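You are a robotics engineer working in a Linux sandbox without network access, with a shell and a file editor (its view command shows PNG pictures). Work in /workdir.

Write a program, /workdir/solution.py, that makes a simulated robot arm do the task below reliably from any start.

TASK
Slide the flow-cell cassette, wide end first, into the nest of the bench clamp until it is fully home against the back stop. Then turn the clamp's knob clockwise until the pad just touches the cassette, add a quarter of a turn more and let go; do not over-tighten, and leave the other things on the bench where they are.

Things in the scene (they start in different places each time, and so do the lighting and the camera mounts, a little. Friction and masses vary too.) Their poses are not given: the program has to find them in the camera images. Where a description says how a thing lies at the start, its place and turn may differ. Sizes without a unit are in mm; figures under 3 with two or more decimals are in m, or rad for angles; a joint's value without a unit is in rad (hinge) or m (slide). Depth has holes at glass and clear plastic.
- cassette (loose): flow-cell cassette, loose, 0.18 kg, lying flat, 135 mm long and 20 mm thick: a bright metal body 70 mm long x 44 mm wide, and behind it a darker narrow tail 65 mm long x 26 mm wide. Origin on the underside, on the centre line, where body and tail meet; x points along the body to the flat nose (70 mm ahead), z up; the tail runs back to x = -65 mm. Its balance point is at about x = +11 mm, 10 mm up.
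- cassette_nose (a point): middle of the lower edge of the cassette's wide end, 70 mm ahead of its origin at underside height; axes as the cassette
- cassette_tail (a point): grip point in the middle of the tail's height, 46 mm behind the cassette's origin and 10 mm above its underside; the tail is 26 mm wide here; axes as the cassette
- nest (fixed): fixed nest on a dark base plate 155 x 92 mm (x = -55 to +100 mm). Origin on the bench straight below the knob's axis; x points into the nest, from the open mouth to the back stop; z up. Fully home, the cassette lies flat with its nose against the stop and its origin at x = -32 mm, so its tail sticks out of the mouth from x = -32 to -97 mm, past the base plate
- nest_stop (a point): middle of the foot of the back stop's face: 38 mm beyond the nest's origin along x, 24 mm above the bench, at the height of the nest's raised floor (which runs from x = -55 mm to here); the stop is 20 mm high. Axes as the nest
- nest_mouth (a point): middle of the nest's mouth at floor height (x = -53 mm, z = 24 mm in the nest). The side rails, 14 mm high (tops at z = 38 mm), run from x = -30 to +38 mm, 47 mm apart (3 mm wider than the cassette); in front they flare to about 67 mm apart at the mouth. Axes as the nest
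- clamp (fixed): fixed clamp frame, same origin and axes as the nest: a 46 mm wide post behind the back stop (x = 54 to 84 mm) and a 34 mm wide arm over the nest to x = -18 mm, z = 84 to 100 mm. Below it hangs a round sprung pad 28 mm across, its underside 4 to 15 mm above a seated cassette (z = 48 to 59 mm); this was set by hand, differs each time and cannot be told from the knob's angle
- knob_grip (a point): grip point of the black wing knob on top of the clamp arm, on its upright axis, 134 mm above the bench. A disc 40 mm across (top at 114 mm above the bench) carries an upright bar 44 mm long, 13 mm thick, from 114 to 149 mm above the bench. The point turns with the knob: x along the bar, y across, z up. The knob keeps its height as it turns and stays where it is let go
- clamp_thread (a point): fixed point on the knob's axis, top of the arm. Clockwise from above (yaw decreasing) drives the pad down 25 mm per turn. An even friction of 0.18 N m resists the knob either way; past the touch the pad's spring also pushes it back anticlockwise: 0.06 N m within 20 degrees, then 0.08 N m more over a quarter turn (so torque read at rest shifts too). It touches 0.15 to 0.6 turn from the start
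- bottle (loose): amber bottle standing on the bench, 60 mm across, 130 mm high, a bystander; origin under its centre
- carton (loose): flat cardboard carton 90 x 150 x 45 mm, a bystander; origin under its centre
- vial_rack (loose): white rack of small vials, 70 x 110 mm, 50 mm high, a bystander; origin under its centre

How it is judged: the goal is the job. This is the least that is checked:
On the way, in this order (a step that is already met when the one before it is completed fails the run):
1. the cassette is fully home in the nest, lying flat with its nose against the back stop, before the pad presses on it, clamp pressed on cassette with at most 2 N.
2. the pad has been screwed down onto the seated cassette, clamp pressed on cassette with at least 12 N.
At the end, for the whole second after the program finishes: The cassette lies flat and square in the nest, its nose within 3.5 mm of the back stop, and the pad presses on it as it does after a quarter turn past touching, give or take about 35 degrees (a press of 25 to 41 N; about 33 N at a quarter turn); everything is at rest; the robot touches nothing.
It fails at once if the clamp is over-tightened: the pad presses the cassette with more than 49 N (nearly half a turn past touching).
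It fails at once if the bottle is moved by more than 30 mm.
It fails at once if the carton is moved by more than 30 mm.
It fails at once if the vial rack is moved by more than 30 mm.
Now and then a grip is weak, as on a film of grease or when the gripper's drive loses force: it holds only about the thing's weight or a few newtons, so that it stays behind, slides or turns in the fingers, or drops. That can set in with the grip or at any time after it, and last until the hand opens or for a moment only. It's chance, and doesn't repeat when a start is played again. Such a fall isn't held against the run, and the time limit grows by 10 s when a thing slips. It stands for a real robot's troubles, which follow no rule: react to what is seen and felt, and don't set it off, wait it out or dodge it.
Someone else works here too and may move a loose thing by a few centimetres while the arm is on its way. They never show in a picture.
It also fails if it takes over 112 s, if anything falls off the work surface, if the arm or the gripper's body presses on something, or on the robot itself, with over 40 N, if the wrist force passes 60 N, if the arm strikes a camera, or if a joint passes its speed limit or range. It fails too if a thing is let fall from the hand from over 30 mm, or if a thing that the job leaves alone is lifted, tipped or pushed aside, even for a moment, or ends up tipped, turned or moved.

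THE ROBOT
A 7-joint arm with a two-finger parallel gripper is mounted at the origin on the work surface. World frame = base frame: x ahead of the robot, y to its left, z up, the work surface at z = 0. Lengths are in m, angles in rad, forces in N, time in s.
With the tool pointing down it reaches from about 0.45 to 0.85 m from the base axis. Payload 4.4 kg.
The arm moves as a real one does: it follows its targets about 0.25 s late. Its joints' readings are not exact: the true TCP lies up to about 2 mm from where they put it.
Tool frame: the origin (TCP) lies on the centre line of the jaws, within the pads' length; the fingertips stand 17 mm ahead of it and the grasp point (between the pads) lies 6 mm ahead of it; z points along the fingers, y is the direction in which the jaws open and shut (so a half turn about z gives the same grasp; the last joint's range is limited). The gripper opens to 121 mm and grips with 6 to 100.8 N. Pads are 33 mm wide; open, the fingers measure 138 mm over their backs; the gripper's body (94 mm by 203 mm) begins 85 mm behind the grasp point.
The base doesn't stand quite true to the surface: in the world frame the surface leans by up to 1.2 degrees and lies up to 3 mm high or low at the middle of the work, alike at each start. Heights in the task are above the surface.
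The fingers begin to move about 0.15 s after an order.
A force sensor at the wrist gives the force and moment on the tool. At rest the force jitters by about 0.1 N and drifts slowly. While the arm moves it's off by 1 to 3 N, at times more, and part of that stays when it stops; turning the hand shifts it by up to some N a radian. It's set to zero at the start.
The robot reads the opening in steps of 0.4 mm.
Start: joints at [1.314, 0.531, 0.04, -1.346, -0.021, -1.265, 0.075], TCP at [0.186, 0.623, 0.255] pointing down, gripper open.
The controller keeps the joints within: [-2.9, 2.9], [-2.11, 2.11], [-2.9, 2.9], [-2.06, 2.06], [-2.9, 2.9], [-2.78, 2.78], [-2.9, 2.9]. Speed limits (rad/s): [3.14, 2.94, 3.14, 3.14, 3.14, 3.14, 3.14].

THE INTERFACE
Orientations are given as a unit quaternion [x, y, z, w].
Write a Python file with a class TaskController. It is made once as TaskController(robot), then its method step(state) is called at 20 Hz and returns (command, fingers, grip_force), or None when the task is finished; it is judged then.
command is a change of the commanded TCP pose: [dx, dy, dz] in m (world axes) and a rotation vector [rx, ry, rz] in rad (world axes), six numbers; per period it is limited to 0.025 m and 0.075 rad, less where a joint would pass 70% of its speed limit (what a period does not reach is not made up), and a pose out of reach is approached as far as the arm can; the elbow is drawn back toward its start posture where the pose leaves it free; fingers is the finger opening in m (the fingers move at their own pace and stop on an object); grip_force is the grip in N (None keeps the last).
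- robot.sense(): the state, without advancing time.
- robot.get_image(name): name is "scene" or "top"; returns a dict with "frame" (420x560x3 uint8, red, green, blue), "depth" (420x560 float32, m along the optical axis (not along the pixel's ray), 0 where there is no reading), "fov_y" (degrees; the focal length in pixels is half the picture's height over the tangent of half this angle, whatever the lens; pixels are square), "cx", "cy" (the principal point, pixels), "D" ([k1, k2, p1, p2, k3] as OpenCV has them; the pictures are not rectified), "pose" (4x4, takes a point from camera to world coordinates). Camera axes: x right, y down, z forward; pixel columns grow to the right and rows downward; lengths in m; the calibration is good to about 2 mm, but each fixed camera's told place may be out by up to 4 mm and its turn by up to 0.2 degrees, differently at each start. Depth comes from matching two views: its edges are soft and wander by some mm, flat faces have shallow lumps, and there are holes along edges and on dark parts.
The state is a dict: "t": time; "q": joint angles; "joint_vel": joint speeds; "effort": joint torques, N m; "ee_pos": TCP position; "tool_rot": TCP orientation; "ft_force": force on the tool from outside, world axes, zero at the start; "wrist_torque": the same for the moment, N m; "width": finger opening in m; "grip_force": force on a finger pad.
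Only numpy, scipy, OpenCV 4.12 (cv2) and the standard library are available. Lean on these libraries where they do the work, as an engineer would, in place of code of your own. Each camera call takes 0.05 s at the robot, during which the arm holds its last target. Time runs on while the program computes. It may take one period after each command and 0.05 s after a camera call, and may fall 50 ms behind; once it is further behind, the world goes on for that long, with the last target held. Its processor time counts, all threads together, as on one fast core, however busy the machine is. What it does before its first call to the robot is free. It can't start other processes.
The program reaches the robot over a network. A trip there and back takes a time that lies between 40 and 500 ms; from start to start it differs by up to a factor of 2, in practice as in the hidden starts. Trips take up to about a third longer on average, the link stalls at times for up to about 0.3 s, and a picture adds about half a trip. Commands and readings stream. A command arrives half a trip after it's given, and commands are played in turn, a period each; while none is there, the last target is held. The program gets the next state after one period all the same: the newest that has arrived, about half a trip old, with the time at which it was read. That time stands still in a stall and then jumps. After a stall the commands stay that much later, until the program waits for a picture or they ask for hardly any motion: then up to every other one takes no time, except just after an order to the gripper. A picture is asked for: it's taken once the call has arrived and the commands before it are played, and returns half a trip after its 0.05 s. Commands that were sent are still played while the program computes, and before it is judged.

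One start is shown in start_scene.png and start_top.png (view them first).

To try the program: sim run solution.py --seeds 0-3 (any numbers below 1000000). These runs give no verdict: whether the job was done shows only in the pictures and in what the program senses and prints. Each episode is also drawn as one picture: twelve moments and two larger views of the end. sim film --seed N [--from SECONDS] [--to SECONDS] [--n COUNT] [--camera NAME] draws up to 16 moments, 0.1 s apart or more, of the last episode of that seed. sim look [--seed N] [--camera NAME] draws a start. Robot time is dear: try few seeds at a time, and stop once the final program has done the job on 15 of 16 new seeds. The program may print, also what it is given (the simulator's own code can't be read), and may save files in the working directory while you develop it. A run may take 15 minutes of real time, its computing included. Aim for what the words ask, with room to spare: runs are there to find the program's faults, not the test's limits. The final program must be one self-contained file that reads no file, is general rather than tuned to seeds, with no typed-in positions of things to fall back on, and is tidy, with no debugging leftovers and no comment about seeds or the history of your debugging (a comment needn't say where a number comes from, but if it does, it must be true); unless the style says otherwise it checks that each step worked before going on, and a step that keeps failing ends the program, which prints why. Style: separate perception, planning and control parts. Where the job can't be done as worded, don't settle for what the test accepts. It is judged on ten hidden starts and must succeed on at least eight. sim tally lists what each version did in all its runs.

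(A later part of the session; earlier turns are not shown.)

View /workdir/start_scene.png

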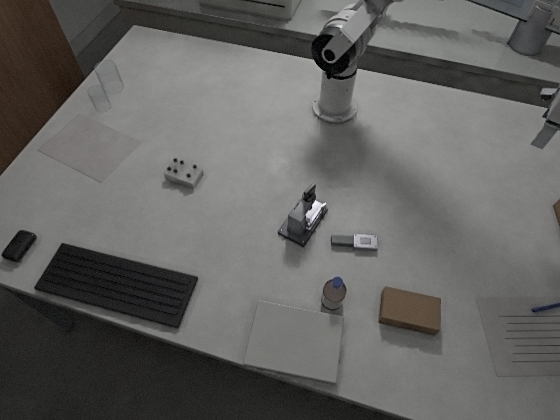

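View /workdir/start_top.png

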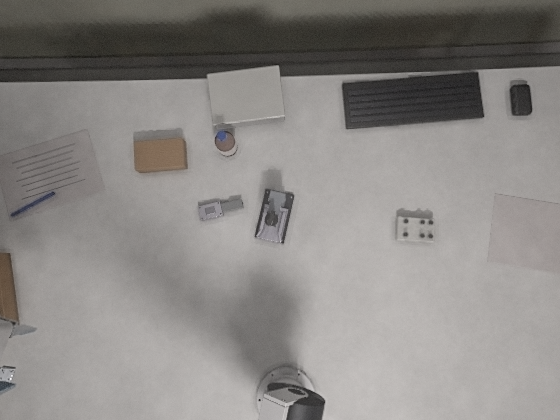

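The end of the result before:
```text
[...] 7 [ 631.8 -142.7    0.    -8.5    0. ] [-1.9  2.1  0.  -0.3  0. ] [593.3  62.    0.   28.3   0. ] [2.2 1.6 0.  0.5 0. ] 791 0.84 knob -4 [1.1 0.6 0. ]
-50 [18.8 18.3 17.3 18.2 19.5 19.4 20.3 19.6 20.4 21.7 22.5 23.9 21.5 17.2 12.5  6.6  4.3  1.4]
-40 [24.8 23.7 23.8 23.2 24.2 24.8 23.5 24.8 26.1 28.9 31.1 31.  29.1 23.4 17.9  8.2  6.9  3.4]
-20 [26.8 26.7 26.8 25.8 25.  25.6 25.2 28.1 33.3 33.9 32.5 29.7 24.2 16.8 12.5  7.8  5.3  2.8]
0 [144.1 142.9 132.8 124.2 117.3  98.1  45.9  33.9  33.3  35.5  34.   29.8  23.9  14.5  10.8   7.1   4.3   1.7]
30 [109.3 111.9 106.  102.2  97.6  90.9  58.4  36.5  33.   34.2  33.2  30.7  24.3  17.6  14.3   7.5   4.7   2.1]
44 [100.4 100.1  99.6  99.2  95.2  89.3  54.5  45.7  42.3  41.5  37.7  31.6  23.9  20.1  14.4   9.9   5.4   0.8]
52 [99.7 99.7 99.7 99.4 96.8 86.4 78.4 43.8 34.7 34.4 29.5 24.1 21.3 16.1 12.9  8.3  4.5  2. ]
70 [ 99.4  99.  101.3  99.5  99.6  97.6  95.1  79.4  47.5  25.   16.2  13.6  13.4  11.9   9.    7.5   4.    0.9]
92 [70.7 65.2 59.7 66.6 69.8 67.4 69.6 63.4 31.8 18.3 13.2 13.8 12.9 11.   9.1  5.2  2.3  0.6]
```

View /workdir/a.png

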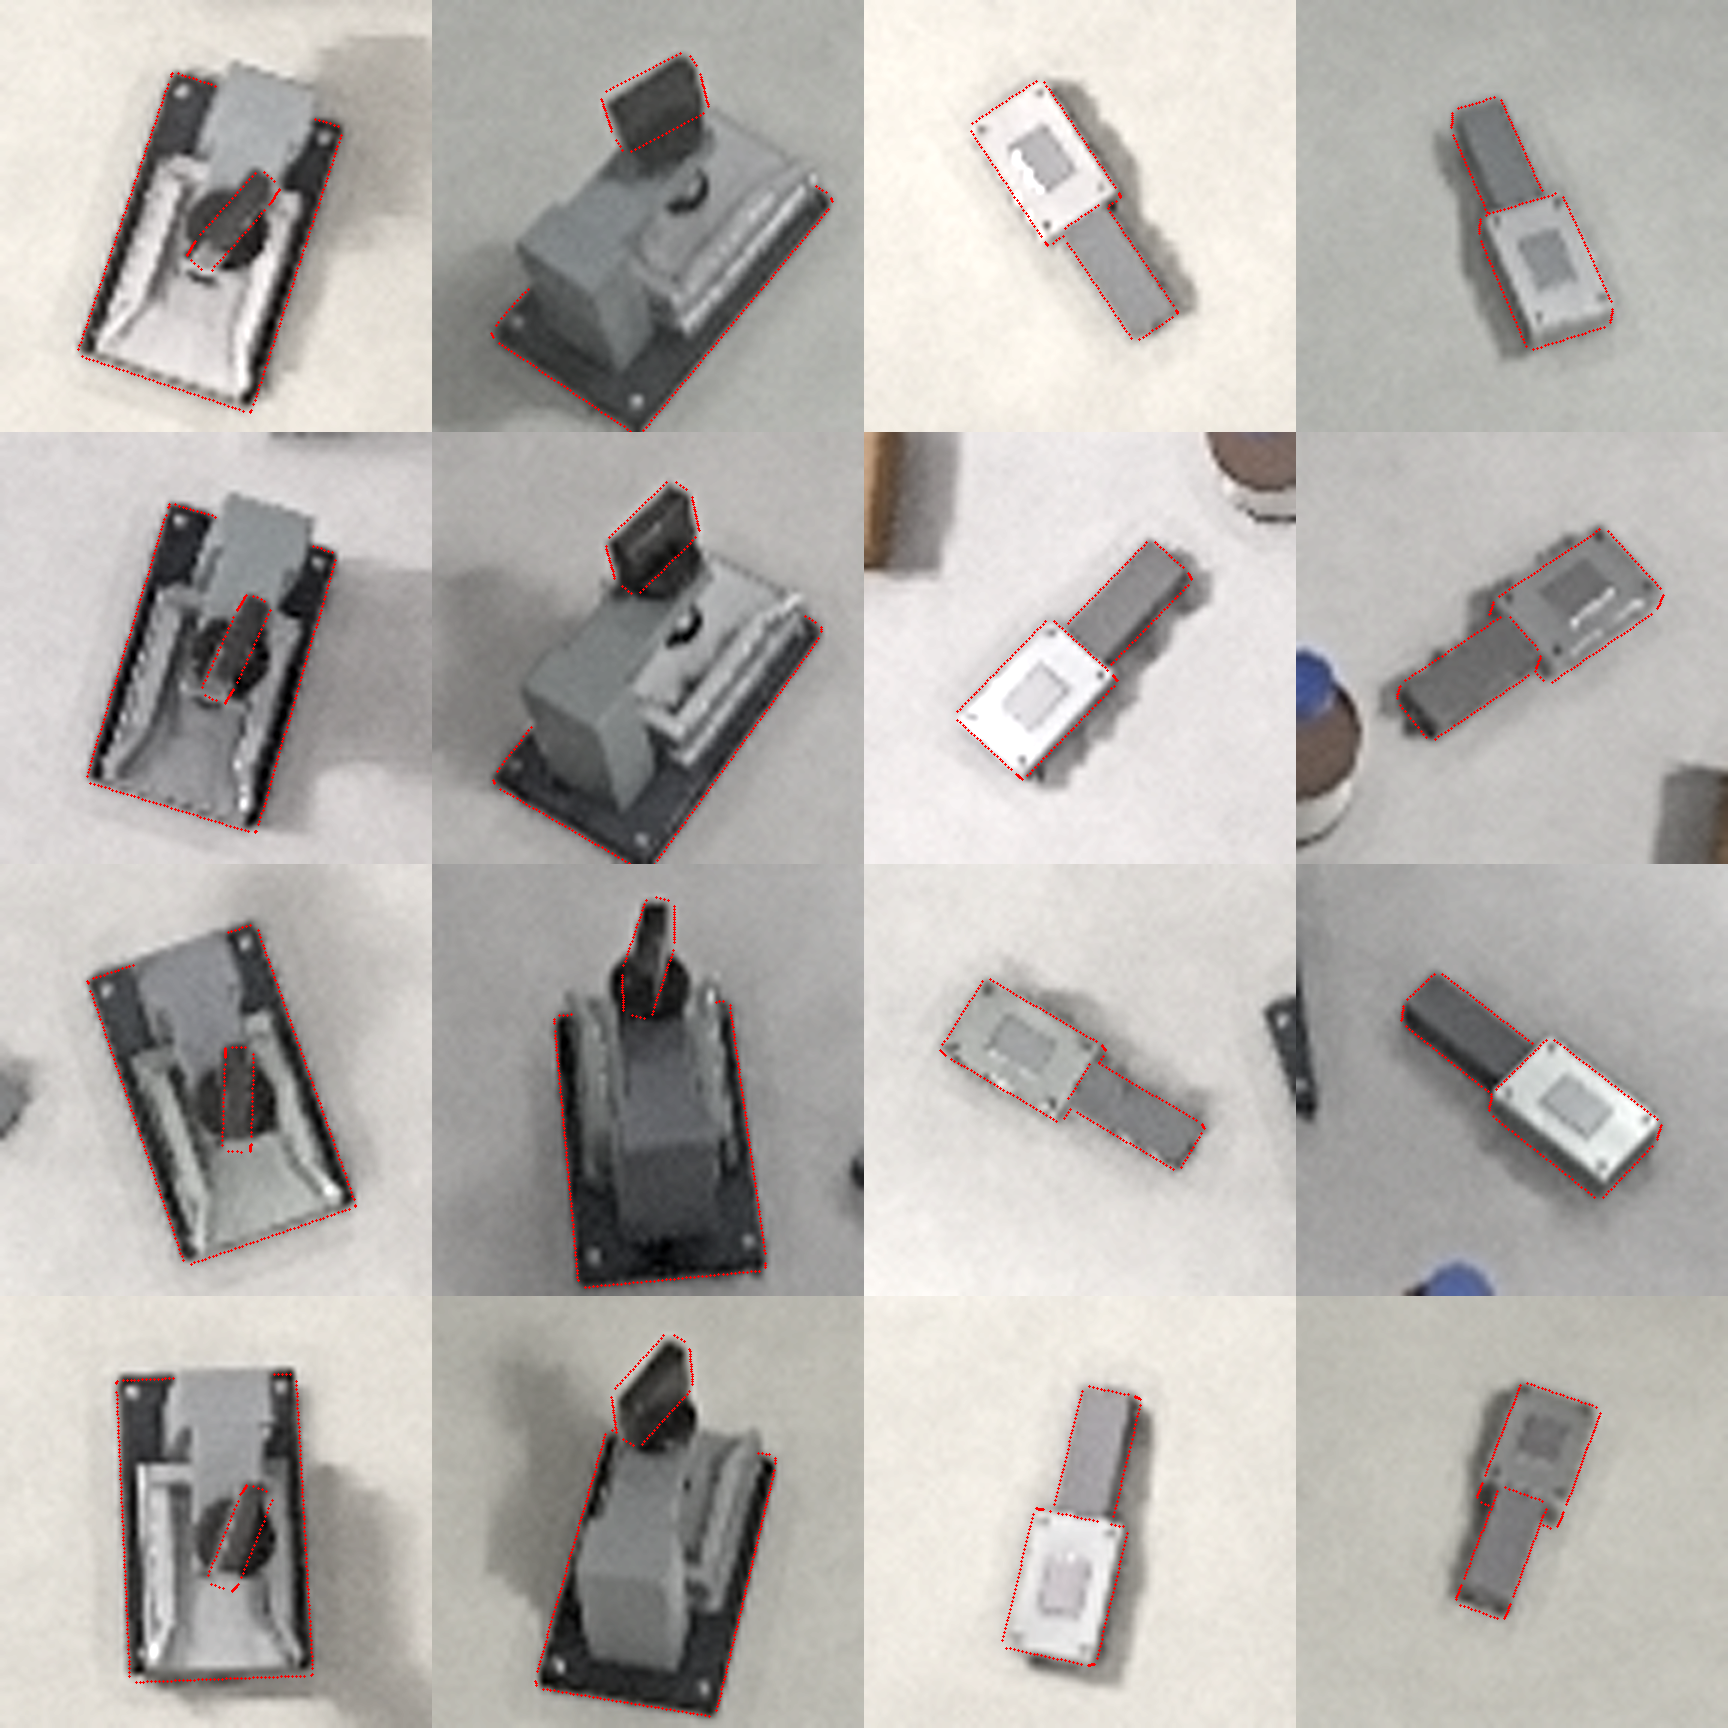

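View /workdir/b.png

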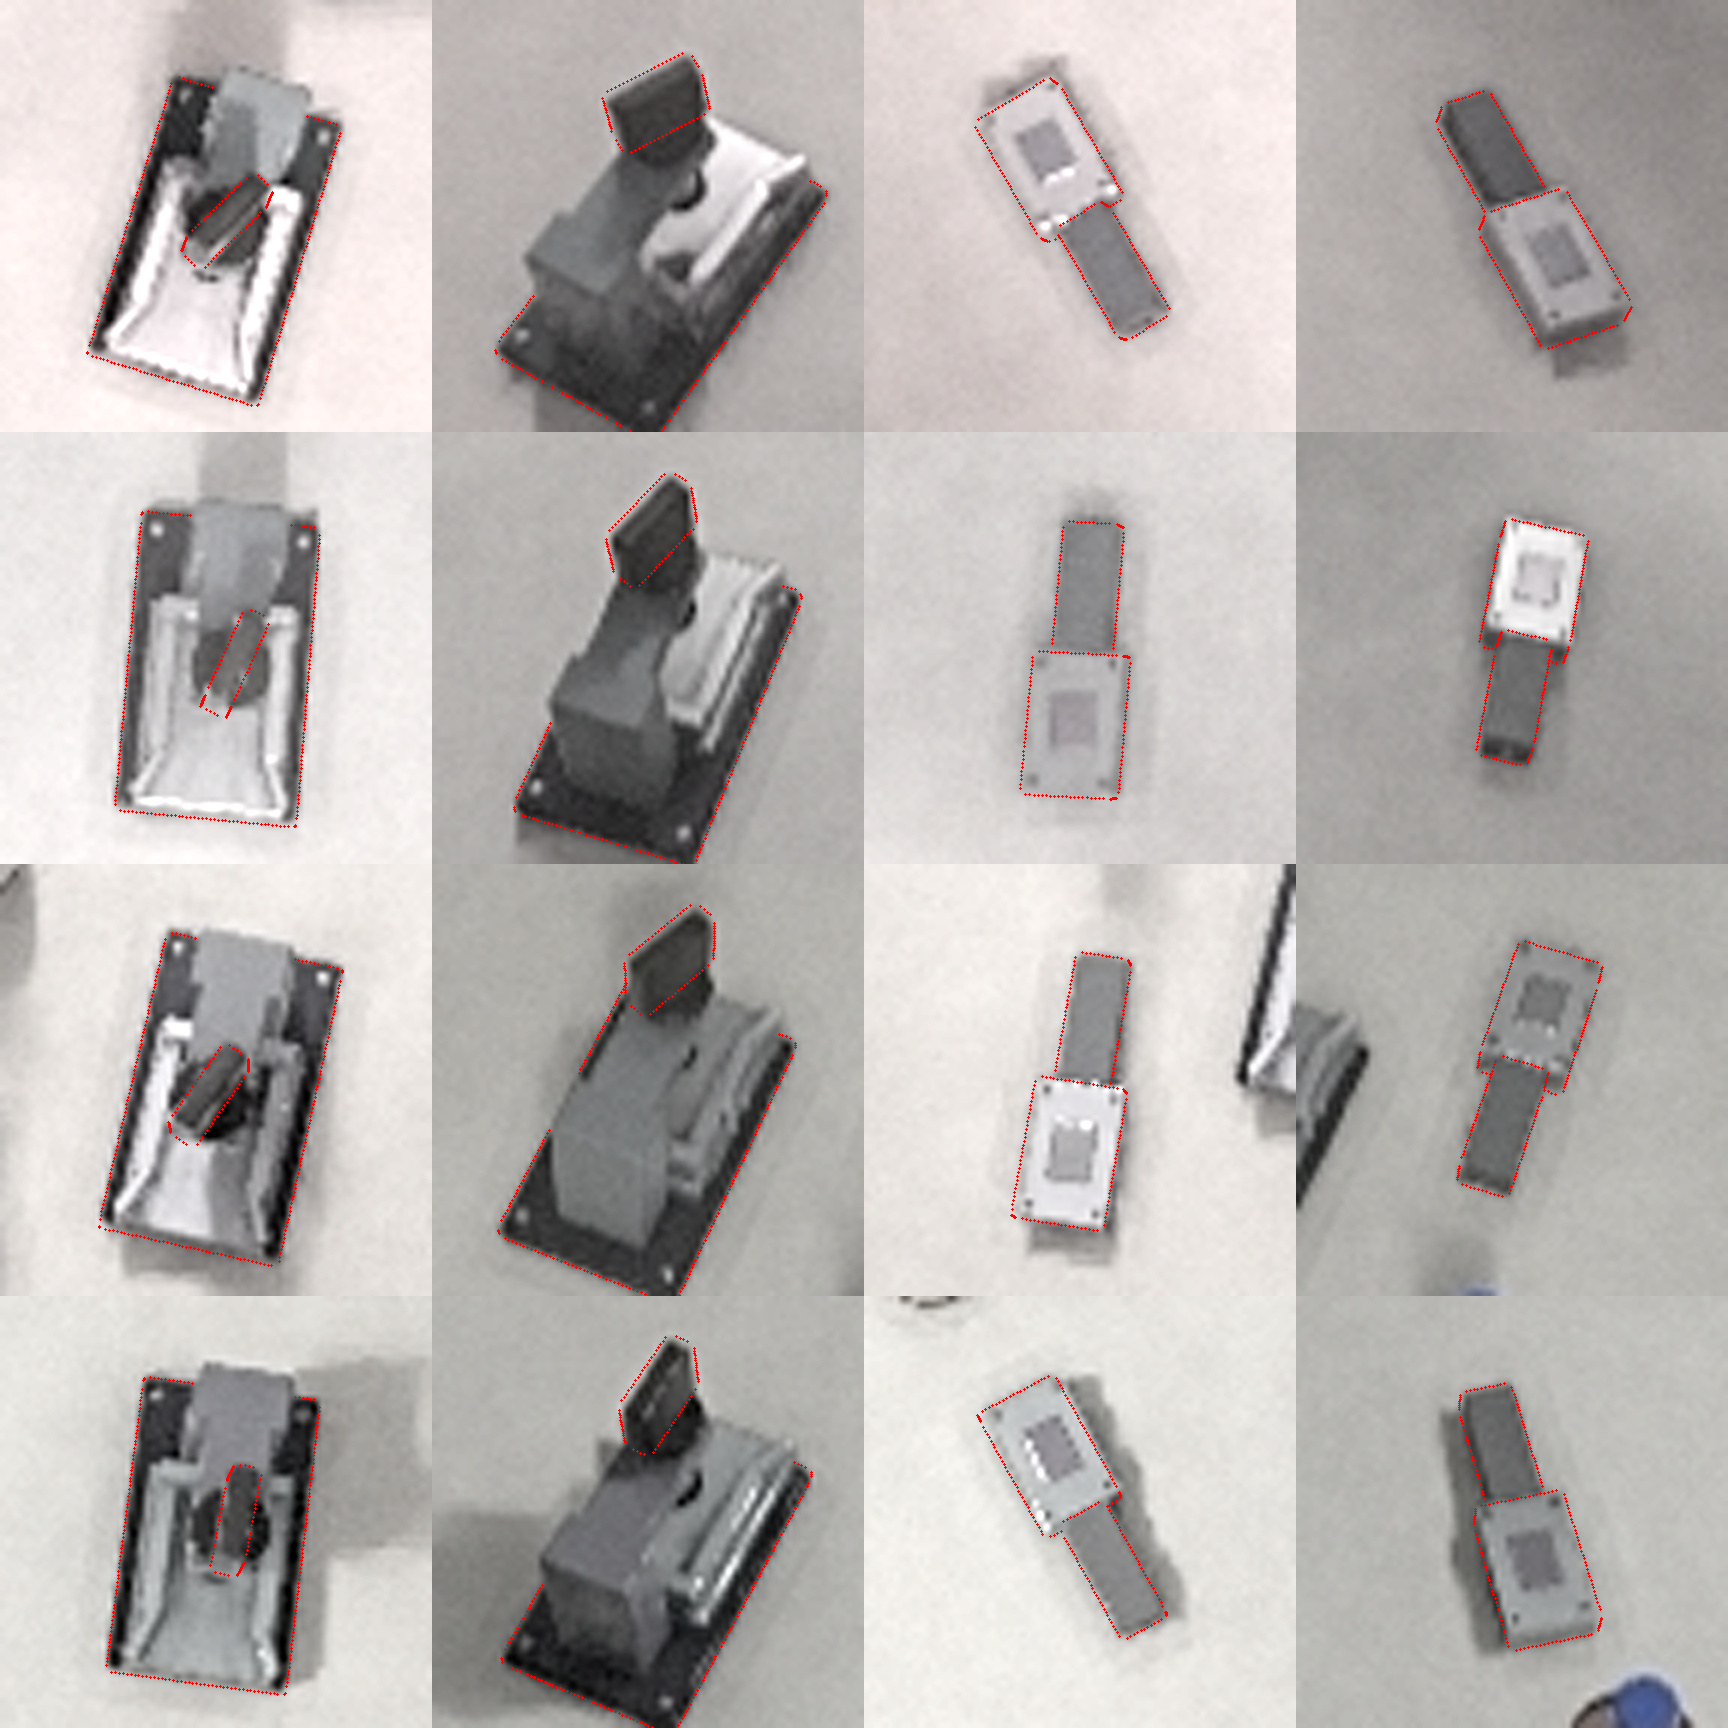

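```bash
cd /workdir; cat > probe_tail.py <<'E'
import pickle
FLIP=np.diag([1.,-1,-1,1])
class Rec:
    def __init__(s,r): s.r=r;s.d={'top':[],'scene':[]}
    def get_image(s,n):
        im=s.r.get_image(n);s.d[n].append(im);return im
class TaskController:
    def __init__(s,robot):
        s.robot=Rec(robot);s.g=None;s.log=[];s.w=.07;s.f=40;s.tag=''
    def step(s,st):
        s.st=st
        if s.g is None:
            s.p=Perception(s.robot);s.g=s.run()
        T=np.eye(4);T[:3,:3]=Rotation.from_quat(st['tool_rot']).as_matrix();T[:3,3]=st['ee_pos']
        s.now=coords(relative(s.p.bench,T@FLIP));s.F=st['ft_force']
        if not s.log: s.c=s.now.copy()
        old=s.p.bench@pose(*s.c)
        try: next(s.g)
        except StopIteration:
            pickle.dump(dict(log=s.log,im=s.robot.d),open('/workdir/probe.pkl','wb'));return None
        new=s.p.bench@pose(*s.c)
        s.log.append(dict(st,c=s.c.copy(),now=s.now,tag=s.tag))
        return np.r_[new[:3,3]-old[:3,3],Rotation.from_matrix(new[:3,:3]@old[:3,:3].T).as_rotvec()],s.w,s.f
    def go(s,c,T,wait=1.):
        a=s.c.copy();n=int(T/DT)
        for i in range(1,n+1):
            u=(1-np.cos(np.pi*i/n))/2;s.c=a+(np.array(c)-a)*u;yield
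        yield from s.wait(wait)
    def wait(s,t):
        for i in range(int(t/DT)): yield
    def run(s):
        C,_=s.p.find_cassette();g=coords(C@pose(-.05,0,.022))
        s.tag='a';yield from s.go([.5,.25,.06,.4,0],2.5)
        s.tag='yaw';yield from s.go([.5,.25,.06,-1.8,0],3)
        yield from s.go([.5,.25,.06,.4,0],3)
        s.tag='down';yield from s.go([.5,.25,.028,.4,0],1)
        F0=s.F.copy();s.tag='touch'
        while s.F[2]-F0[2]<4: s.c[2]-=.004*DT;yield
        yield from s.wait(1.5)
        s.tag='up';yield from s.go([.5,.25,.1,.4,0],1,0)
        h=g.copy();h[2]=.1
        s.tag='hover';yield from s.go(h,1.5,0);h[2]=.06;yield from s.go(h,.7);s.p.look()
        yield from s.go(g,2);s.w=0;s.f=80;s.tag='close';yield from s.wait(2)
        s.tag='lift';yield from s.go(h,1,1.5);s.p.look()
        s.tag='reach';yield from s.go([.47,-.1,.06,-.3,0],2);s.p.look()
        yield from s.go([.33,-.07,.06,-.3,0],4);s.p.look()
E
cat p_head.py p_perc.py probe_tail.py > probe.py; sim run probe.py --seeds 0
cat > an.py <<'E'
import pickle,numpy as np
np.set_printoptions(precision=2,suppress=True,linewidth=220)
L=pickle.load(open('probe.pkl','rb'))['log'];S=np.array([1e3,1e3,1e3,57.3,57.3])
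for i,l in enumerate(L):
    if i%(3 if l['tag'] in('touch','close') else 8)==0: print(i,'%.2f'%l['t'],l['tag'],l['now']*S,(l['c']-l['now'])*S,l['q'][[3,6]],l['ft_force'],l['wrist_torque']*100,'%.1f %.0f'%(l['width']*1e3,l['grip_force']))
E
python3 an.py
```

```text
seed 0: ran (43.7 s, 0.7 s of it while the program computed)
  peaks (forces smoothed over 0.04 s; joint_speed as a share of its limit): {'wrist_N': 28.46, 'joint_speed': 0.44}
seed 0 drawn, picture: /workdir/pics/film_9_0.png
1 run
0 0.00 a [187.47 619.97 260.19  73.35  -0.36] [ 0.31 -0.37 -0.2  -0.05  0.  ] [-1.35  0.08] [0. 0. 0.] [-0.14 -0.09 -0.22] 121.1 0
8 1.54 a [187.56 619.66 259.78  73.33  -0.36] [ 24.23 -28.48 -15.17  -3.91   0.03] [-1.35  0.08] [-0.31  0.55  0.08] [3.34 3.06 0.35] 109.7 0
16 1.95 a [209.34 594.86 246.87  69.88  -0.41] [ 59.11 -70.76 -38.55  -9.6    0.15] [-1.42  0.08] [ 0.43  0.58 -0.1 ] [ 4.43  3.78 -0.21] 69.9 0
24 2.33 a [259.88 536.5  215.25  61.86  -0.36] [  83.85 -101.52  -55.15  -13.73    0.18] [-1.55  0.09] [0.06 1.52 0.3 ] [ 2.51  2.84 -0.15] 69.9 0
32 2.75 a [335.94 447.84 167.94  49.68  -0.37] [  83.08 -101.97  -56.07  -13.69    0.27] [-1.7   0.07] [ 0.73  1.06 -1.  ] [-0.49 -0.17 -0.26] 69.9 0
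40 3.15 a [410.87 358.68 119.9   37.52  -0.26] [ 64.8  -79.89 -44.31 -10.67   0.23] [-1.77  0.03] [ 0.69 -0.04 -0.39] [-2.55 -2.47 -0.64] 69.9 0
48 3.55 a [468.72 287.51  81.88  27.95  -0.12] [ 30.97 -37.15 -21.69  -4.98   0.12] [-1.78 -0.  ] [ 1.06 -1.05 -0.88] [-4.61 -5.11  0.11] 69.9 0
56 3.95 a [496.44 254.19  63.32  23.46  -0.07] [ 3.56 -4.19 -3.32 -0.54  0.07] [-1.78 -0.01] [ 0.57 -0.24 -0.39] [-4.74 -4.04  0.1 ] 69.9 0
64 4.35 a [500.35 251.41  60.95  22.99  -0.13] [-0.35 -1.41 -0.95 -0.07  0.13] [-1.78  0.  ] [ 0.46 -0.18 -0.11] [-0.58 -2.   -0.39] 69.9 0
72 4.72 yaw [500.17 250.45  60.67  22.93  -0.08] [-0.17 -0.45 -0.67 -0.78  0.08] [-1.78  0.01] [ 0.42 -0.09 -0.08] [-1.65 -1.17 -0.77] 69.9 0
80 5.15 yaw [500.18 250.35  60.73  22.03  -0.08] [-0.18 -0.35 -0.73 -9.28  0.08] [-1.78  0.03] [-0.06 -0.29 -0.28] [-1.28 -1.11  0.29] 69.9 0
88 5.53 yaw [500.38 250.03  60.85  14.3   -0.15] [ -0.38  -0.03  -0.85 -20.08   0.15] [-1.78  0.15] [ 0.62 -0.34  0.15] [-1.67 -2.78 -0.45] 69.9 0
96 5.95 yaw [500.28 249.99  60.75  -3.53  -0.12] [ -0.28   0.01  -0.75 -26.72   0.12] [-1.76  0.41] [ 1.08 -0.45  0.39] [-3.25 -0.93 -0.25] 69.9 0
104 6.33 yaw [500.22 249.92  60.66 -26.08  -0.1 ] [ -0.22   0.08  -0.66 -30.34   0.1 ] [-1.75  0.75] [-0.12 -0.96  0.53] [-3.77 -0.36 -0.73] 69.9 0
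112 6.75 yaw [500.21 249.87  60.61 -52.99  -0.09] [ -0.21   0.13  -0.61 -26.78   0.09] [-1.73  1.16] [ 0.25 -1.03  0.18] [-4.88  1.6  -0.9 ] 69.9 0
120 7.15 yaw [500.25 249.88  60.62 -76.63  -0.08] [ -0.25   0.12  -0.62 -19.64   0.08] [-1.71  1.52] [ 0.28 -0.55  0.65] [-5.35  2.83 -1.92] 69.9 0
128 7.54 yaw [500.29 249.9   60.63 -93.68  -0.07] [-0.29  0.1  -0.63 -9.38  0.07] [-1.71  1.81] [ 0.07 -0.59 -0.08] [-5.23  4.26 -0.9 ] 69.9 0
136 7.96 yaw [ 500.24  250.4    60.62 -102.07   -0.11] [-0.24 -0.4  -0.62 -1.07  0.11] [-1.71  1.97] [-0.22 -0.99  0.01] [-5.13  4.95 -0.89] 69.9 0
144 8.36 yaw [ 500.16  250.26   60.73 -103.1    -0.08] [-0.16 -0.26 -0.73 -0.04  0.08] [-1.72  2.02] [-0.22 -1.21  0.14] [-5.58  3.86 -0.98] 69.9 0
152 8.74 yaw [ 500.14  250.26   60.68 -103.15   -0.08] [-0.14 -0.26 -0.68  0.78  0.08] [-1.73  2.06] [-0.23 -1.11  0.17] [-5.12  3.77 -1.32] 69.9 0
160 9.15 yaw [ 500.11  250.25   60.63 -102.28   -0.09] [-0.11 -0.25 -0.63  9.31  0.09] [-1.74  2.08] [-0.1  -1.12  0.15] [-5.13  4.17 -1.21] 69.9 0
168 9.53 yaw [500.05 250.22  60.6  -94.53  -0.09] [-0.05 -0.22 -0.6  20.1   0.09] [-1.76  2.  ] [ 0.15 -1.08 -0.23] [-5.66  3.02 -1.75] 69.9 0
176 9.95 yaw [500.01 250.16  60.59 -77.86  -0.08] [-0.01 -0.16 -0.59 27.89  0.08] [-1.78  1.78] [-0.16 -0.8  -0.14] [-6.14  2.1  -1.96] 69.9 0
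184 10.35 yaw [500.   250.17  60.6  -54.7   -0.06] [ 0.   -0.17 -0.6  30.9   0.06] [-1.81  1.46] [ 0.26 -1.5  -0.34] [-5.9   0.69 -1.37] 69.9 0
192 10.74 yaw [500.06 250.21  60.67 -29.39  -0.05] [-0.06 -0.21 -0.67 28.95  0.05] [-1.84  1.1 ] [ 0.72 -1.24  0.33] [-3.94 -0.18 -0.62] 69.9 0
200 11.15 yaw [500.44 250.46  60.78  -4.95  -0.11] [-0.44 -0.46 -0.78 21.    0.11] [-1.86  0.74] [ 0.03 -0.44 -0.22] [-3.53 -1.59 -0.04] 69.9 0
208 11.54 yaw [500.8  250.72  60.86  12.59  -0.19] [-0.8  -0.72 -0.86 10.24  0.19] [-1.88  0.47] [ 0.48 -0.65 -0.38] [-1.86 -2.   -0.34] 69.9 0
216 11.95 yaw [500.26 250.36  60.88  21.63  -0.15] [-0.26 -0.36 -0.88  1.29  0.15] [-1.88  0.32] [ 0.79 -0.35 -0.27] [-1.31 -1.25 -0.01] 69.9 0
224 12.33 yaw [500.17 250.28  60.78  22.84  -0.09] [-0.17 -0.28 -0.78  0.08  0.09] [-1.87  0.27] [ 0.49 -0.01  0.14] [-1.54 -2.09 -0.35] 69.9 0
232 12.73 down [500.12 250.36  60.7   22.92  -0.08] [-0.12 -0.36 -2.44 -0.    0.08] [-1.86  0.25] [ 0.32 -0.1   0.02] [-1.12 -2.34 -0.45] 69.9 0
240 13.15 down [499.78 250.04  59.36  22.92  -0.01] [  0.22  -0.04 -17.86   0.     0.01] [-1.86  0.23] [ 0.62 -0.33  0.21] [-1.36 -1.44 -0.78] 69.9 0
248 13.53 down [500.76 250.72  46.46  22.92  -0.13] [ -0.76  -0.72 -18.26   0.     0.13] [-1.86  0.22] [ 0.3   0.4  -0.09] [-1.29 -1.93 -0.21] 69.9 0
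256 13.95 down [500.04 250.3   31.07  22.92  -0.05] [-0.04 -0.3  -3.07  0.    0.05] [-1.86  0.2 ] [-0.01 -0.14  0.08] [-0.9 -2.4 -0.1] 69.9 0
264 14.35 down [499.9  250.17  28.85  22.92  -0.06] [ 0.1  -0.17 -0.85  0.    0.06] [-1.86  0.19] [ 0.37 -0.17  0.19] [-1.33 -1.54 -0.32] 69.9 0
270 14.65 touch [500.21 250.36  28.74  22.92  -0.1 ] [-0.21 -0.36 -0.94  0.    0.1 ] [-1.85  0.18] [ 0.3  -0.26  0.12] [-1.57 -1.76 -0.53] 69.9 0
273 14.80 touch [500.32 250.42  28.72  22.92  -0.11] [-0.32 -0.42 -1.52  0.    0.11] [-1.85  0.17] [ 0.3  -0.25  0.1 ] [-1.3  -1.03 -0.73] 69.9 0
276 14.94 touch [500.41 250.48  28.71  22.92  -0.13] [-0.41 -0.48 -2.11  0.    0.13] [-1.85  0.17] [ 0.28 -0.34  0.13] [-1.43 -1.74 -0.28] 69.9 0
279 15.10 touch [500.34 250.44  28.44  22.92  -0.11] [-0.34 -0.44 -2.44  0.    0.11] [-1.85  0.17] [ 0.38 -0.06  0.24] [-1.73 -1.54 -0.43] 69.9 0
282 15.24 touch [500.13 250.3   27.97  22.92  -0.07] [-0.13 -0.3  -2.57  0.    0.07] [-1.85  0.16] [ 0.48 -0.13  0.09] [-2.24 -1.87 -1.13] 69.9 0
285 15.38 touch [499.87 250.15  27.43  22.92  -0.03] [ 0.13 -0.15 -2.63  0.    0.03] [-1.85  0.16] [ 0.31 -0.37  0.15] [-1.76 -1.4  -0.46] 69.9 0
288 15.55 touch [499.94 250.19  26.79  22.92  -0.04] [ 0.06 -0.19 -2.59  0.    0.04] [-1.85  0.16] [ 0.31 -0.49 -0.06] [-1.27 -2.34 -0.07] 69.9 0
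291 15.70 touch [500.05 250.26  26.2   22.92  -0.06] [-0.05 -0.26 -2.6   0.    0.06] [-1.85  0.15] [ 0.42 -0.25  0.12] [-1.14 -2.4  -0.23] 69.9 0
294 15.82 touch [500.09 250.29  25.71  22.92  -0.07] [-0.09 -0.29 -2.71  0.    0.07] [-1.85  0.15] [ 0.46 -0.18  0.07] [-1.48 -2.45 -0.1 ] 69.9 0
297 16.00 touch [500.13 250.31  25.01  22.92  -0.07] [-0.13 -0.31 -2.61  0.    0.07] [-1.84  0.15] [ 0.46 -0.14  0.19] [-0.93 -1.51 -0.62] 69.9 0
300 16.15 touch [500.14 250.31  24.41  22.92  -0.08] [-0.14 -0.31 -2.61  0.    0.08] [-1.84  0.14] [ 0.44 -0.17  0.06] [-1.61 -2.21 -0.14] 69.9 0
303 16.28 touch [500.15 250.31  23.88  22.92  -0.08] [-0.15 -0.31 -2.68  0.    0.08] [-1.84  0.14] [ 0.32 -0.18  0.04] [-1.42 -1.69  0.07] 69.9 0
306 16.40 touch [500.15 250.32  23.41  22.92  -0.08] [-0.15 -0.32 -2.81  0.    0.08] [-1.84  0.14] [ 0.14 -0.29  0.23] [-1.33 -1.83  0.03] 69.9 0
309 16.60 touch [500.15 250.32  22.61  22.92  -0.08] [-0.15 -0.32 -2.61  0.    0.08] [-1.84  0.13] [ 0.39 -0.24  0.19] [-1.67 -2.75 -0.59] 69.9 0
312 16.73 touch [500.15 250.32  22.11  22.92  -0.08] [-0.15 -0.32 -2.71  0.    0.08] [-1.84  0.13] [0.39 0.04 0.28] [-0.43 -1.74 -0.33] 69.9 0
315 16.90 touch [500.16 250.32  21.47  22.92  -0.08] [-0.16 -0.32 -2.67  0.    0.08] [-1.84  0.13] [ 0.61 -0.12  0.14] [-1.08 -1.66 -1.01] 69.9 0
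318 17.05 touch [500.16 250.32  20.88  22.92  -0.08] [-0.16 -0.32 -2.68  0.    0.08] [-1.84  0.13] [ 0.51 -0.35  0.26] [-1.65 -2.6  -1.22] 69.9 0
321 17.20 touch [500.15 250.32  20.27  22.92  -0.08] [-0.15 -0.32 -2.67  0.    0.08] [-1.84  0.13] [ 0.5  -0.35  0.17] [-1.69 -1.28 -0.57] 69.9 0
324 17.35 touch [500.16 250.32  19.68  22.92  -0.08] [-0.16 -0.32 -2.68  0.    0.08] [-1.84  0.12] [ 0.43 -0.27  0.04] [-1.51 -2.12 -0.67] 69.9 0
327 17.48 touch [500.15 250.32  19.18  22.92  -0.08] [-0.15 -0.32 -2.78  0.    0.08] [-1.84  0.12] [ 0.47 -0.13 -0.04] [-2.62 -1.64 -0.32] 69.9 0
330 17.65 touch [500.15 250.32  18.48  22.92  -0.08] [-0.15 -0.32 -2.68  0.    0.08] [-1.84  0.12] [ 0.34 -0.31 -0.13] [-1.28 -2.   -0.58] 69.9 0
333 17.77 touch [500.15 250.32  17.98  22.92  -0.08] [-0.15 -0.32 -2.78  0.    0.08] [-1.84  0.12] [ 0.33 -0.18  0.04] [-2.18 -1.03 -0.32] 69.9 0
336 17.93 touch [500.15 250.32  17.35  22.92  -0.08] [-0.15 -0.32 -2.75  0.    0.08] [-1.84  0.12] [ 0.34 -0.1   0.19] [-1.66 -2.29 -0.07] 69.9 0
339 18.10 touch [500.16 250.32  16.68  22.92  -0.08] [-0.16 -0.32 -2.68  0.    0.08] [-1.84  0.11] [ 0.38 -0.26  0.13] [-1.18 -1.96  0.2 ] 69.9 0
342 18.25 touch [500.15 250.32  16.08  22.92  -0.08] [-0.15 -0.32 -2.68  0.    0.08] [-1.84  0.11] [ 0.22 -0.34  0.09] [-1.19 -1.99 -0.34] 69.9 0
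345 18.38 touch [500.15 250.32  15.58  22.92  -0.08] [-0.15 -0.32 -2.78  0.    0.08] [-1.84  0.11] [ 0.42 -0.17  0.27] [-1.48 -2.14 -0.56] 69.9 0
348 18.53 touch [500.15 250.31  14.95  22.92  -0.08] [-0.15 -0.31 -2.75  0.    0.08] [-1.84  0.11] [ 0.41 -0.29  0.36] [-2.35 -2.21 -0.5 ] 69.9 0
351 18.70 touch [500.15 250.32  14.28  22.92  -0.08] [-0.15 -0.32 -2.68  0.    0.08] [-1.84  0.11] [ 0.53 -0.28  0.13] [-1.4  -1.68 -0.84] 69.9 0
354 18.84 touch [500.17 250.31  14.08  22.91  -0.08] [-0.17 -0.31 -2.68  0.01  0.08] [-1.84  0.11] [-2.11  0.02  8.6 ] [-28.21  43.99  -8.72] 69.9 4
357 19.00 touch [500.18 250.32  14.02  22.9   -0.08] [-0.18 -0.32 -2.62  0.02  0.08] [-1.84  0.11] [-4.31 -0.08 16.73] [-57.61  86.81 -17.1 ] 69.9 8
360 19.14 touch [500.18 250.31  13.98  22.9   -0.08] [-0.18 -0.31 -2.58  0.02  0.08] [-1.84  0.11] [-6.03  0.06 22.52] [-78.11 120.13 -22.82] 69.9 11
363 19.29 touch [500.19 250.32  13.97  22.9   -0.08] [-0.19 -0.32 -2.57  0.02  0.08] [-1.84  0.1 ] [-6.73 -0.   24.86] [-89.   134.89 -25.58] 69.9 12
366 19.44 touch [500.19 250.32  13.96  22.89  -0.08] [-0.19 -0.32 -2.56  0.03  0.08] [-1.84  0.1 ] [-7.06  0.1  25.84] [-93.8  142.52 -28.25] 69.9 13
369 19.60 touch [500.19 250.32  13.96  22.89  -0.08] [-0.19 -0.32 -2.56  0.03  0.08] [-1.84  0.1 ] [-7.26  0.01 26.41] [-97.23 148.87 -28.43] 69.9 13
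372 19.74 touch [500.19 250.32  13.96  22.89  -0.09] [-0.19 -0.32 -2.56  0.03  0.09] [-1.84  0.1 ] [-7.6  -0.12 26.65] [-100.22  154.54  -28.86] 69.9 13
375 19.90 touch [500.19 250.32  13.95  22.89  -0.09] [-0.19 -0.32 -2.55  0.03  0.09] [-1.84  0.1 ] [-7.84 -0.09 26.86] [-101.87  159.21  -30.67] 69.9 13
378 20.05 touch [500.19 250.32  13.95  22.88  -0.09] [-0.19 -0.32 -2.55  0.04  0.09] [-1.84  0.1 ] [-8.   -0.19 27.12] [-104.25  163.89  -31.11] 69.9 14
381 20.20 touch [500.19 250.32  13.95  22.88  -0.1 ] [-0.19 -0.32 -2.55  0.04  0.1 ] [-1.84  0.1 ] [-7.83 -0.22 27.22] [-103.59  163.1   -31.05] 69.9 14
384 20.33 up [500.19 250.32  13.95  22.88  -0.1 ] [-0.19 -0.32 -0.38  0.04  0.1 ] [-1.83  0.1 ] [-7.96 -0.12 27.22] [-105.31  164.8   -31.73] 69.9 14
392 20.73 up [500.29 250.43  14.49  22.93  -0.11] [-0.29 -0.43 41.21 -0.01  0.11] [-1.83  0.1 ] [ 0.4   0.02 -0.69] [-0.27 -3.33 -0.04] 69.9 0
400 21.15 up [500.51 250.69  52.27  22.9   -0.12] [-0.51 -0.69 45.56  0.02  0.12] [-1.81  0.1 ] [0.81 0.1  0.11] [-1.45 -2.13 -0.74] 69.9 0
408 21.53 hover [500.61 250.63  92.37  22.92  -0.16] [ -1.33 -21.87   7.63   1.05   0.16] [-1.79  0.1 ] [-0.05  0.2   0.65] [-0.78 -2.01 -1.21] 69.9 0
416 21.94 hover [499.07 232.76  99.97  23.95   0.  ] [ -2.49 -82.33   0.03   3.88  -0.  ] [-1.8   0.06] [0.75 1.2  0.64] [ 5.56 -1.89 -0.03] 69.9 0
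424 22.35 hover [497.65 160.6  100.76  27.3   -0.01] [ -4.01 -96.2   -0.76   4.78   0.01] [-1.88 -0.12] [ 0.12  0.02 -0.28] [-7.23 -2.   -0.46] 69.9 0
432 22.75 hover [495.47 102.67 100.74  30.19  -0.03] [ -3.1  -75.06  -0.74   3.71   0.03] [-1.92 -0.28] [0.04 0.46 0.53] [ 2.02 -1.2  -0.73] 69.9 0
440 23.15 hover [493.19  41.7  100.82  33.06  -0.02] [ -0.82 -14.09 -27.91   0.83   0.02] [-1.95 -0.44] [ 0.22 -0.28  0.25] [-7.66 -1.99 -0.54] 69.9 0
448 23.55 hover [493.02  29.25  90.42  33.9   -0.16] [ -0.65  -1.64 -30.42  -0.01   0.16] [-1.96 -0.49] [0.74 0.14 0.53] [-0.52 -2.46 -0.18] 69.9 0
456 23.94 hover [492.19  27.79  64.3   33.87  -0.  ] [ 0.18 -0.18 -4.3   0.02  0.  ] [-1.98 -0.5 ] [ 0.82 -0.   -0.09] [-0.22 -2.08  0.12] 69.9 0
464 24.33 hover [492.66  27.68  61.17  33.86  -0.1 ] [-0.29 -0.07 -1.17  0.03  0.1 ] [-1.98 -0.51] [ 0.46 -0.2   0.16] [-0.71 -1.62 -0.3 ] 69.9 0
472 25.51 hover [492.6   27.93  60.7   33.89  -0.09] [-0.23 -0.32 -3.5   0.    0.09] [-1.98 -0.51] [ 0.38 -0.11  0.17] [-0.37 -1.38  0.1 ] 69.9 0
480 25.78 hover [492.67  27.95  59.64  33.89  -0.08] [ -0.3   -0.34 -11.37   0.     0.08] [-1.98 -0.51] [0.36 0.15 0.31] [-0.15 -1.31  0.04] 69.9 0
488 26.30 hover [492.75  27.96  52.75  33.89  -0.1 ] [ -0.38  -0.35 -16.19   0.     0.1 ] [-1.98 -0.52] [0.42 0.04 0.08] [-0.37 -1.83 -0.3 ] 69.9 0
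496 26.71 hover [492.52  27.93  42.05  33.89  -0.08] [ -0.15  -0.32 -15.5    0.     0.08] [-1.99 -0.52] [ 0.2  -0.04 -0.01] [ 0.28 -1.28 -0.35] 69.9 0
504 26.92 hover [492.51  27.94  36.12  33.89  -0.07] [ -0.14  -0.33 -14.06   0.     0.07] [-1.99 -0.53] [0.31 0.12 0.02] [-0.12 -1.68 -0.28] 69.9 0
512 27.51 hover [492.55  27.93  24.71  33.89  -0.08] [-0.18 -0.33 -2.71  0.    0.08] [-2.   -0.54] [0.65 0.23 0.41] [-0.39 -1.29 -1.  ] 69.9 0
520 27.91 hover [492.43  27.91  22.85  33.89  -0.07] [-0.06 -0.3  -0.85  0.    0.07] [-2.   -0.54] [ 0.38 -0.12  0.19] [-0.12 -1.84  0.33] 69.9 0
528 28.30 close [492.16  27.88  22.62  33.89  -0.05] [ 0.21 -0.27 -0.62  0.    0.05] [-2.   -0.54] [0.26 0.09 0.2 ] [-0.66 -1.47  0.13] 69.9 0
531 28.42 close [492.08  27.86  22.58  33.89  -0.05] [ 0.29 -0.25 -0.58  0.    0.05] [-2.   -0.54] [0.15 0.07 0.31] [ 0.37 -1.93 -0.1 ] 69.9 0
534 28.42 close [492.08  27.86  22.58  33.89  -0.05] [ 0.29 -0.25 -0.58  0.    0.05] [-2.   -0.54] [0.15 0.07 0.31] [ 0.37 -1.93 -0.1 ] 69.9 0
537 28.75 close [492.46  27.91  22.67  33.89  -0.08] [-0.09 -0.3  -0.67  0.    0.08] [-1.99 -0.54] [ 0.25 -0.    0.16] [ 0.11 -2.12 -0.45] 40.1 0
540 28.91 close [492.54  27.91  22.69  33.89  -0.08] [-0.17 -0.3  -0.69  0.01  0.08] [-1.99 -0.54] [0.2  0.08 0.22] [-3.22 -0.84 -1.15] 25.4 80
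543 29.06 close [492.54  27.91  22.69  33.89  -0.09] [-0.16 -0.3  -0.69  0.    0.09] [-1.99 -0.54] [-0.02  0.13  0.35] [-3.35  4.43 -1.71] 25.4 80
546 29.21 close [492.54  27.9   22.69  33.89  -0.09] [-0.17 -0.3  -0.69  0.    0.09] [-1.99 -0.54] [-0.18  0.01  0.31] [-4.32 10.8  -0.04] 25.4 80
549 29.36 close [492.59  27.91  22.69  33.89  -0.09] [-0.22 -0.3  -0.69  0.    0.09] [-1.99 -0.54] [-0.15 -0.12  0.12] [-5.38 10.2   0.69] 25.4 80
552 29.51 close [492.65  27.92  22.69  33.89  -0.1 ] [-0.28 -0.31 -0.69  0.    0.1 ] [-1.99 -0.54] [-0.19  0.02 -0.17] [-6.21  9.1  -0.66] 25.4 80
555 29.65 close [492.67  27.93  22.69  33.89  -0.1 ] [-0.3  -0.32 -0.69  0.    0.1 ] [-1.99 -0.54] [ 0.25 -0.1  -0.84] [-7.46  2.36 -0.54] 25.4 80
558 29.81 close [492.66  27.94  22.7   33.89  -0.1 ] [-0.29 -0.33 -0.7   0.    0.1 ] [-1.99 -0.54] [ 0.42  0.02 -0.9 ] [-5.9  -3.13 -1.89] 25.4 80
561 29.95 close [492.66  27.95  22.71  33.89  -0.09] [-0.29 -0.34 -0.71  0.    0.09] [-1.99 -0.54] [ 0.54 -0.08 -1.24] [-6.04 -6.02 -2.55] 25.4 80
564 30.10 close [492.61  27.96  22.72  33.89  -0.09] [-0.24 -0.35 -0.72  0.    0.09] [-1.99 -0.54] [ 0.61 -0.07 -1.04] [-3.99 -6.98 -2.35] 25.4 80
568 30.15 lift [492.6   27.96  22.72  33.89  -0.09] [-0.23 -0.35  1.36  0.    0.09] [-1.99 -0.54] [ 0.52 -0.11 -1.11] [-3.52 -7.17 -2.51] 25.4 80
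576 30.68 lift [492.24  27.9   22.88  33.9   -0.02] [ 0.13 -0.29 21.09 -0.    0.02] [-1.99 -0.55] [ 0.53 -0.05 -1.39] [-3.25 -5.25 -1.26] 25.4 80
584 31.10 lift [492.47  28.03  37.61  33.88  -0.08] [-0.1  -0.42 22.15  0.02  0.08] [-1.98 -0.54] [ 0.34 -0.25 -2.06] [-8.69  9.63 -0.53] 25.4 80
592 31.51 lift [492.71  27.99  56.72  33.89  -0.11] [-0.34 -0.38  3.28  0.    0.11] [-1.97 -0.54] [ 0.13  0.07 -1.7 ] [-8.5   9.69 -0.79] 25.4 80
600 31.82 lift [492.43  27.92  60.08  33.89  -0.06] [-0.06 -0.31 -0.08  0.    0.06] [-1.97 -0.54] [ 0.53 -0.01 -2.15] [-8.81  9.88 -0.68] 25.4 80
608 32.31 lift [492.5   27.92  60.67  33.89  -0.08] [-0.13 -0.31 -0.67  0.    0.08] [-1.97 -0.54] [ 0.6  -0.15 -2.37] [-9.12  9.53 -0.51] 25.4 80
616 32.71 reach [492.52  27.93  60.71  33.89  -0.08] [-0.19 -0.52 -0.71 -0.08  0.08] [-1.97 -0.54] [ 0.43  0.02 -2.38] [-8.27  9.67 -0.19] 25.4 80
624 33.63 reach [492.51  27.49  60.77  33.75  -0.07] [ -2.82 -15.16  -0.77  -5.97   0.07] [-1.97 -0.53] [ 0.64  0.17 -2.37] [-6.82  9.5  -0.41] 25.4 80
632 34.03 reach [490.87  15.24  61.44  28.66  -0.14] [ -7.07 -36.54  -1.44 -14.35   0.14] [-1.97 -0.49] [ 0.55 -0.09 -1.38] [-4.83  8.12 -0.09] 25.4 80
640 34.39 reach [485.65 -11.73  60.72  18.06  -0.06] [ -8.74 -48.88  -0.72 -19.48   0.06] [-1.97 -0.4 ] [-0.17 -0.48 -2.4 ] [-5.12 10.09 -0.45] 25.4 80
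648 34.86 reach [479.24 -48.38  60.55   3.25  -0.1 ] [ -7.59 -42.22  -0.55 -16.67   0.1 ] [-1.97 -0.28] [ 0.56  1.08 -2.06] [ 0.91 11.69 -0.11] 25.4 80
656 35.26 reach [473.62 -80.29  60.62  -9.34  -0.07] [ -3.62 -19.71  -0.62  -7.85   0.07] [-1.96 -0.17] [ 0.55 -1.35 -1.72] [-3.26 12.42 -1.12] 25.4 80
664 35.63 reach [470.65 -96.89  60.68 -16.02  -0.08] [-0.65 -3.11 -0.68 -1.17  0.08] [-1.95 -0.12] [ 0.66 -0.65 -2.31] [-3.01 12.29 -1.46] 25.4 80
672 36.06 reach [470.23 -99.37  60.73 -17.12  -0.08] [-0.23 -0.63 -0.73 -0.07  0.08] [-1.95 -0.11] [ 0.49 -0.45 -2.01] [ 0.64 12.96 -1.18] 25.4 80
680 36.98 reach [470.15 -99.68  60.71 -17.19  -0.08] [-1.5  -0.03 -0.71  0.    0.08] [-1.95 -0.11] [ 0.55 -0.29 -1.98] [ 0.32 12.46 -0.65] 25.4 80
688 37.39 reach [468.88 -99.77  60.45 -17.26  -0.01] [-7.81  1.68 -0.45  0.07  0.01] [-1.95 -0.11] [ 0.61 -0.7  -2.18] [ 1.01 12.13 -0.85] 25.4 80
696 37.79 reach [462.03 -98.1   60.7  -17.22  -0.07] [-14.52   2.92  -0.7    0.03   0.07] [-1.97 -0.11] [ 0.53 -0.65 -2.03] [-0.23 10.68 -0.62] 25.4 80
704 38.19 reach [449.3  -95.17  60.74 -17.19  -0.08] [-19.99   3.89  -0.74  -0.     0.08] [-2.   -0.12] [ 0.78 -0.8  -1.83] [-0.97 10.45 -1.91] 25.4 80
712 38.60 reach [431.44 -91.2   61.1  -17.18  -0.12] [-23.21   4.44  -1.1   -0.01   0.12] [-2.03 -0.17] [ 0.41 -0.59 -2.51] [-0.61 11.52 -1.49] 25.4 80
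720 38.99 reach [410.96 -87.16  60.67 -17.21  -0.09] [-24.61   5.09  -0.67   0.02   0.09] [-2.05 -0.31] [ 0.66 -0.23 -2.1 ] [ 0.9  11.8  -0.96] 25.4 80
728 39.39 reach [387.43 -82.47  60.02 -17.3    0.19] [-21.63   4.8   -0.02   0.11  -0.19] [-2.05 -0.56] [ 0.6  -0.57 -1.91] [ 0.57 10.35 -0.54] 25.4 80
736 39.79 reach [360.15 -77.53  59.08 -18.12   1.32] [-11.55   3.54   0.92   0.93  -1.32] [-2.05 -0.92] [-0.56 -0.38 -2.52] [ 5.41 14.31 -0.09] 25.4 80
744 40.19 reach [356.86 -77.88  62.2  -17.42   0.69] [-20.43   6.5   -2.2    0.23  -0.69] [-2.05 -1.14] [ 0.84 -0.64 -2.08] [ 1.64  8.29 -0.79] 25.4 80
752 40.58 reach [356.38 -74.69  66.16 -17.09   0.7 ] [-25.9    4.58  -6.16  -0.1   -0.7 ] [-2.05 -1.16] [ 0.68 -0.51 -2.35] [ 0.47  8.65 -0.62] 25.4 80
760 40.99 reach [353.74 -74.73  67.48 -17.08   1.06] [-23.74   4.73  -7.48  -0.11  -1.06] [-2.05 -1.16] [ 0.43 -0.56 -2.15] [ 0.19  8.86 -0.47] 25.4 80
768 41.40 reach [353.28 -74.94  67.91 -17.12   1.1 ] [-23.28   4.94  -7.91  -0.07  -1.1 ] [-2.05 -1.15] [ 0.64 -0.6  -2.28] [ 0.7   8.37 -1.14] 25.4 80
```

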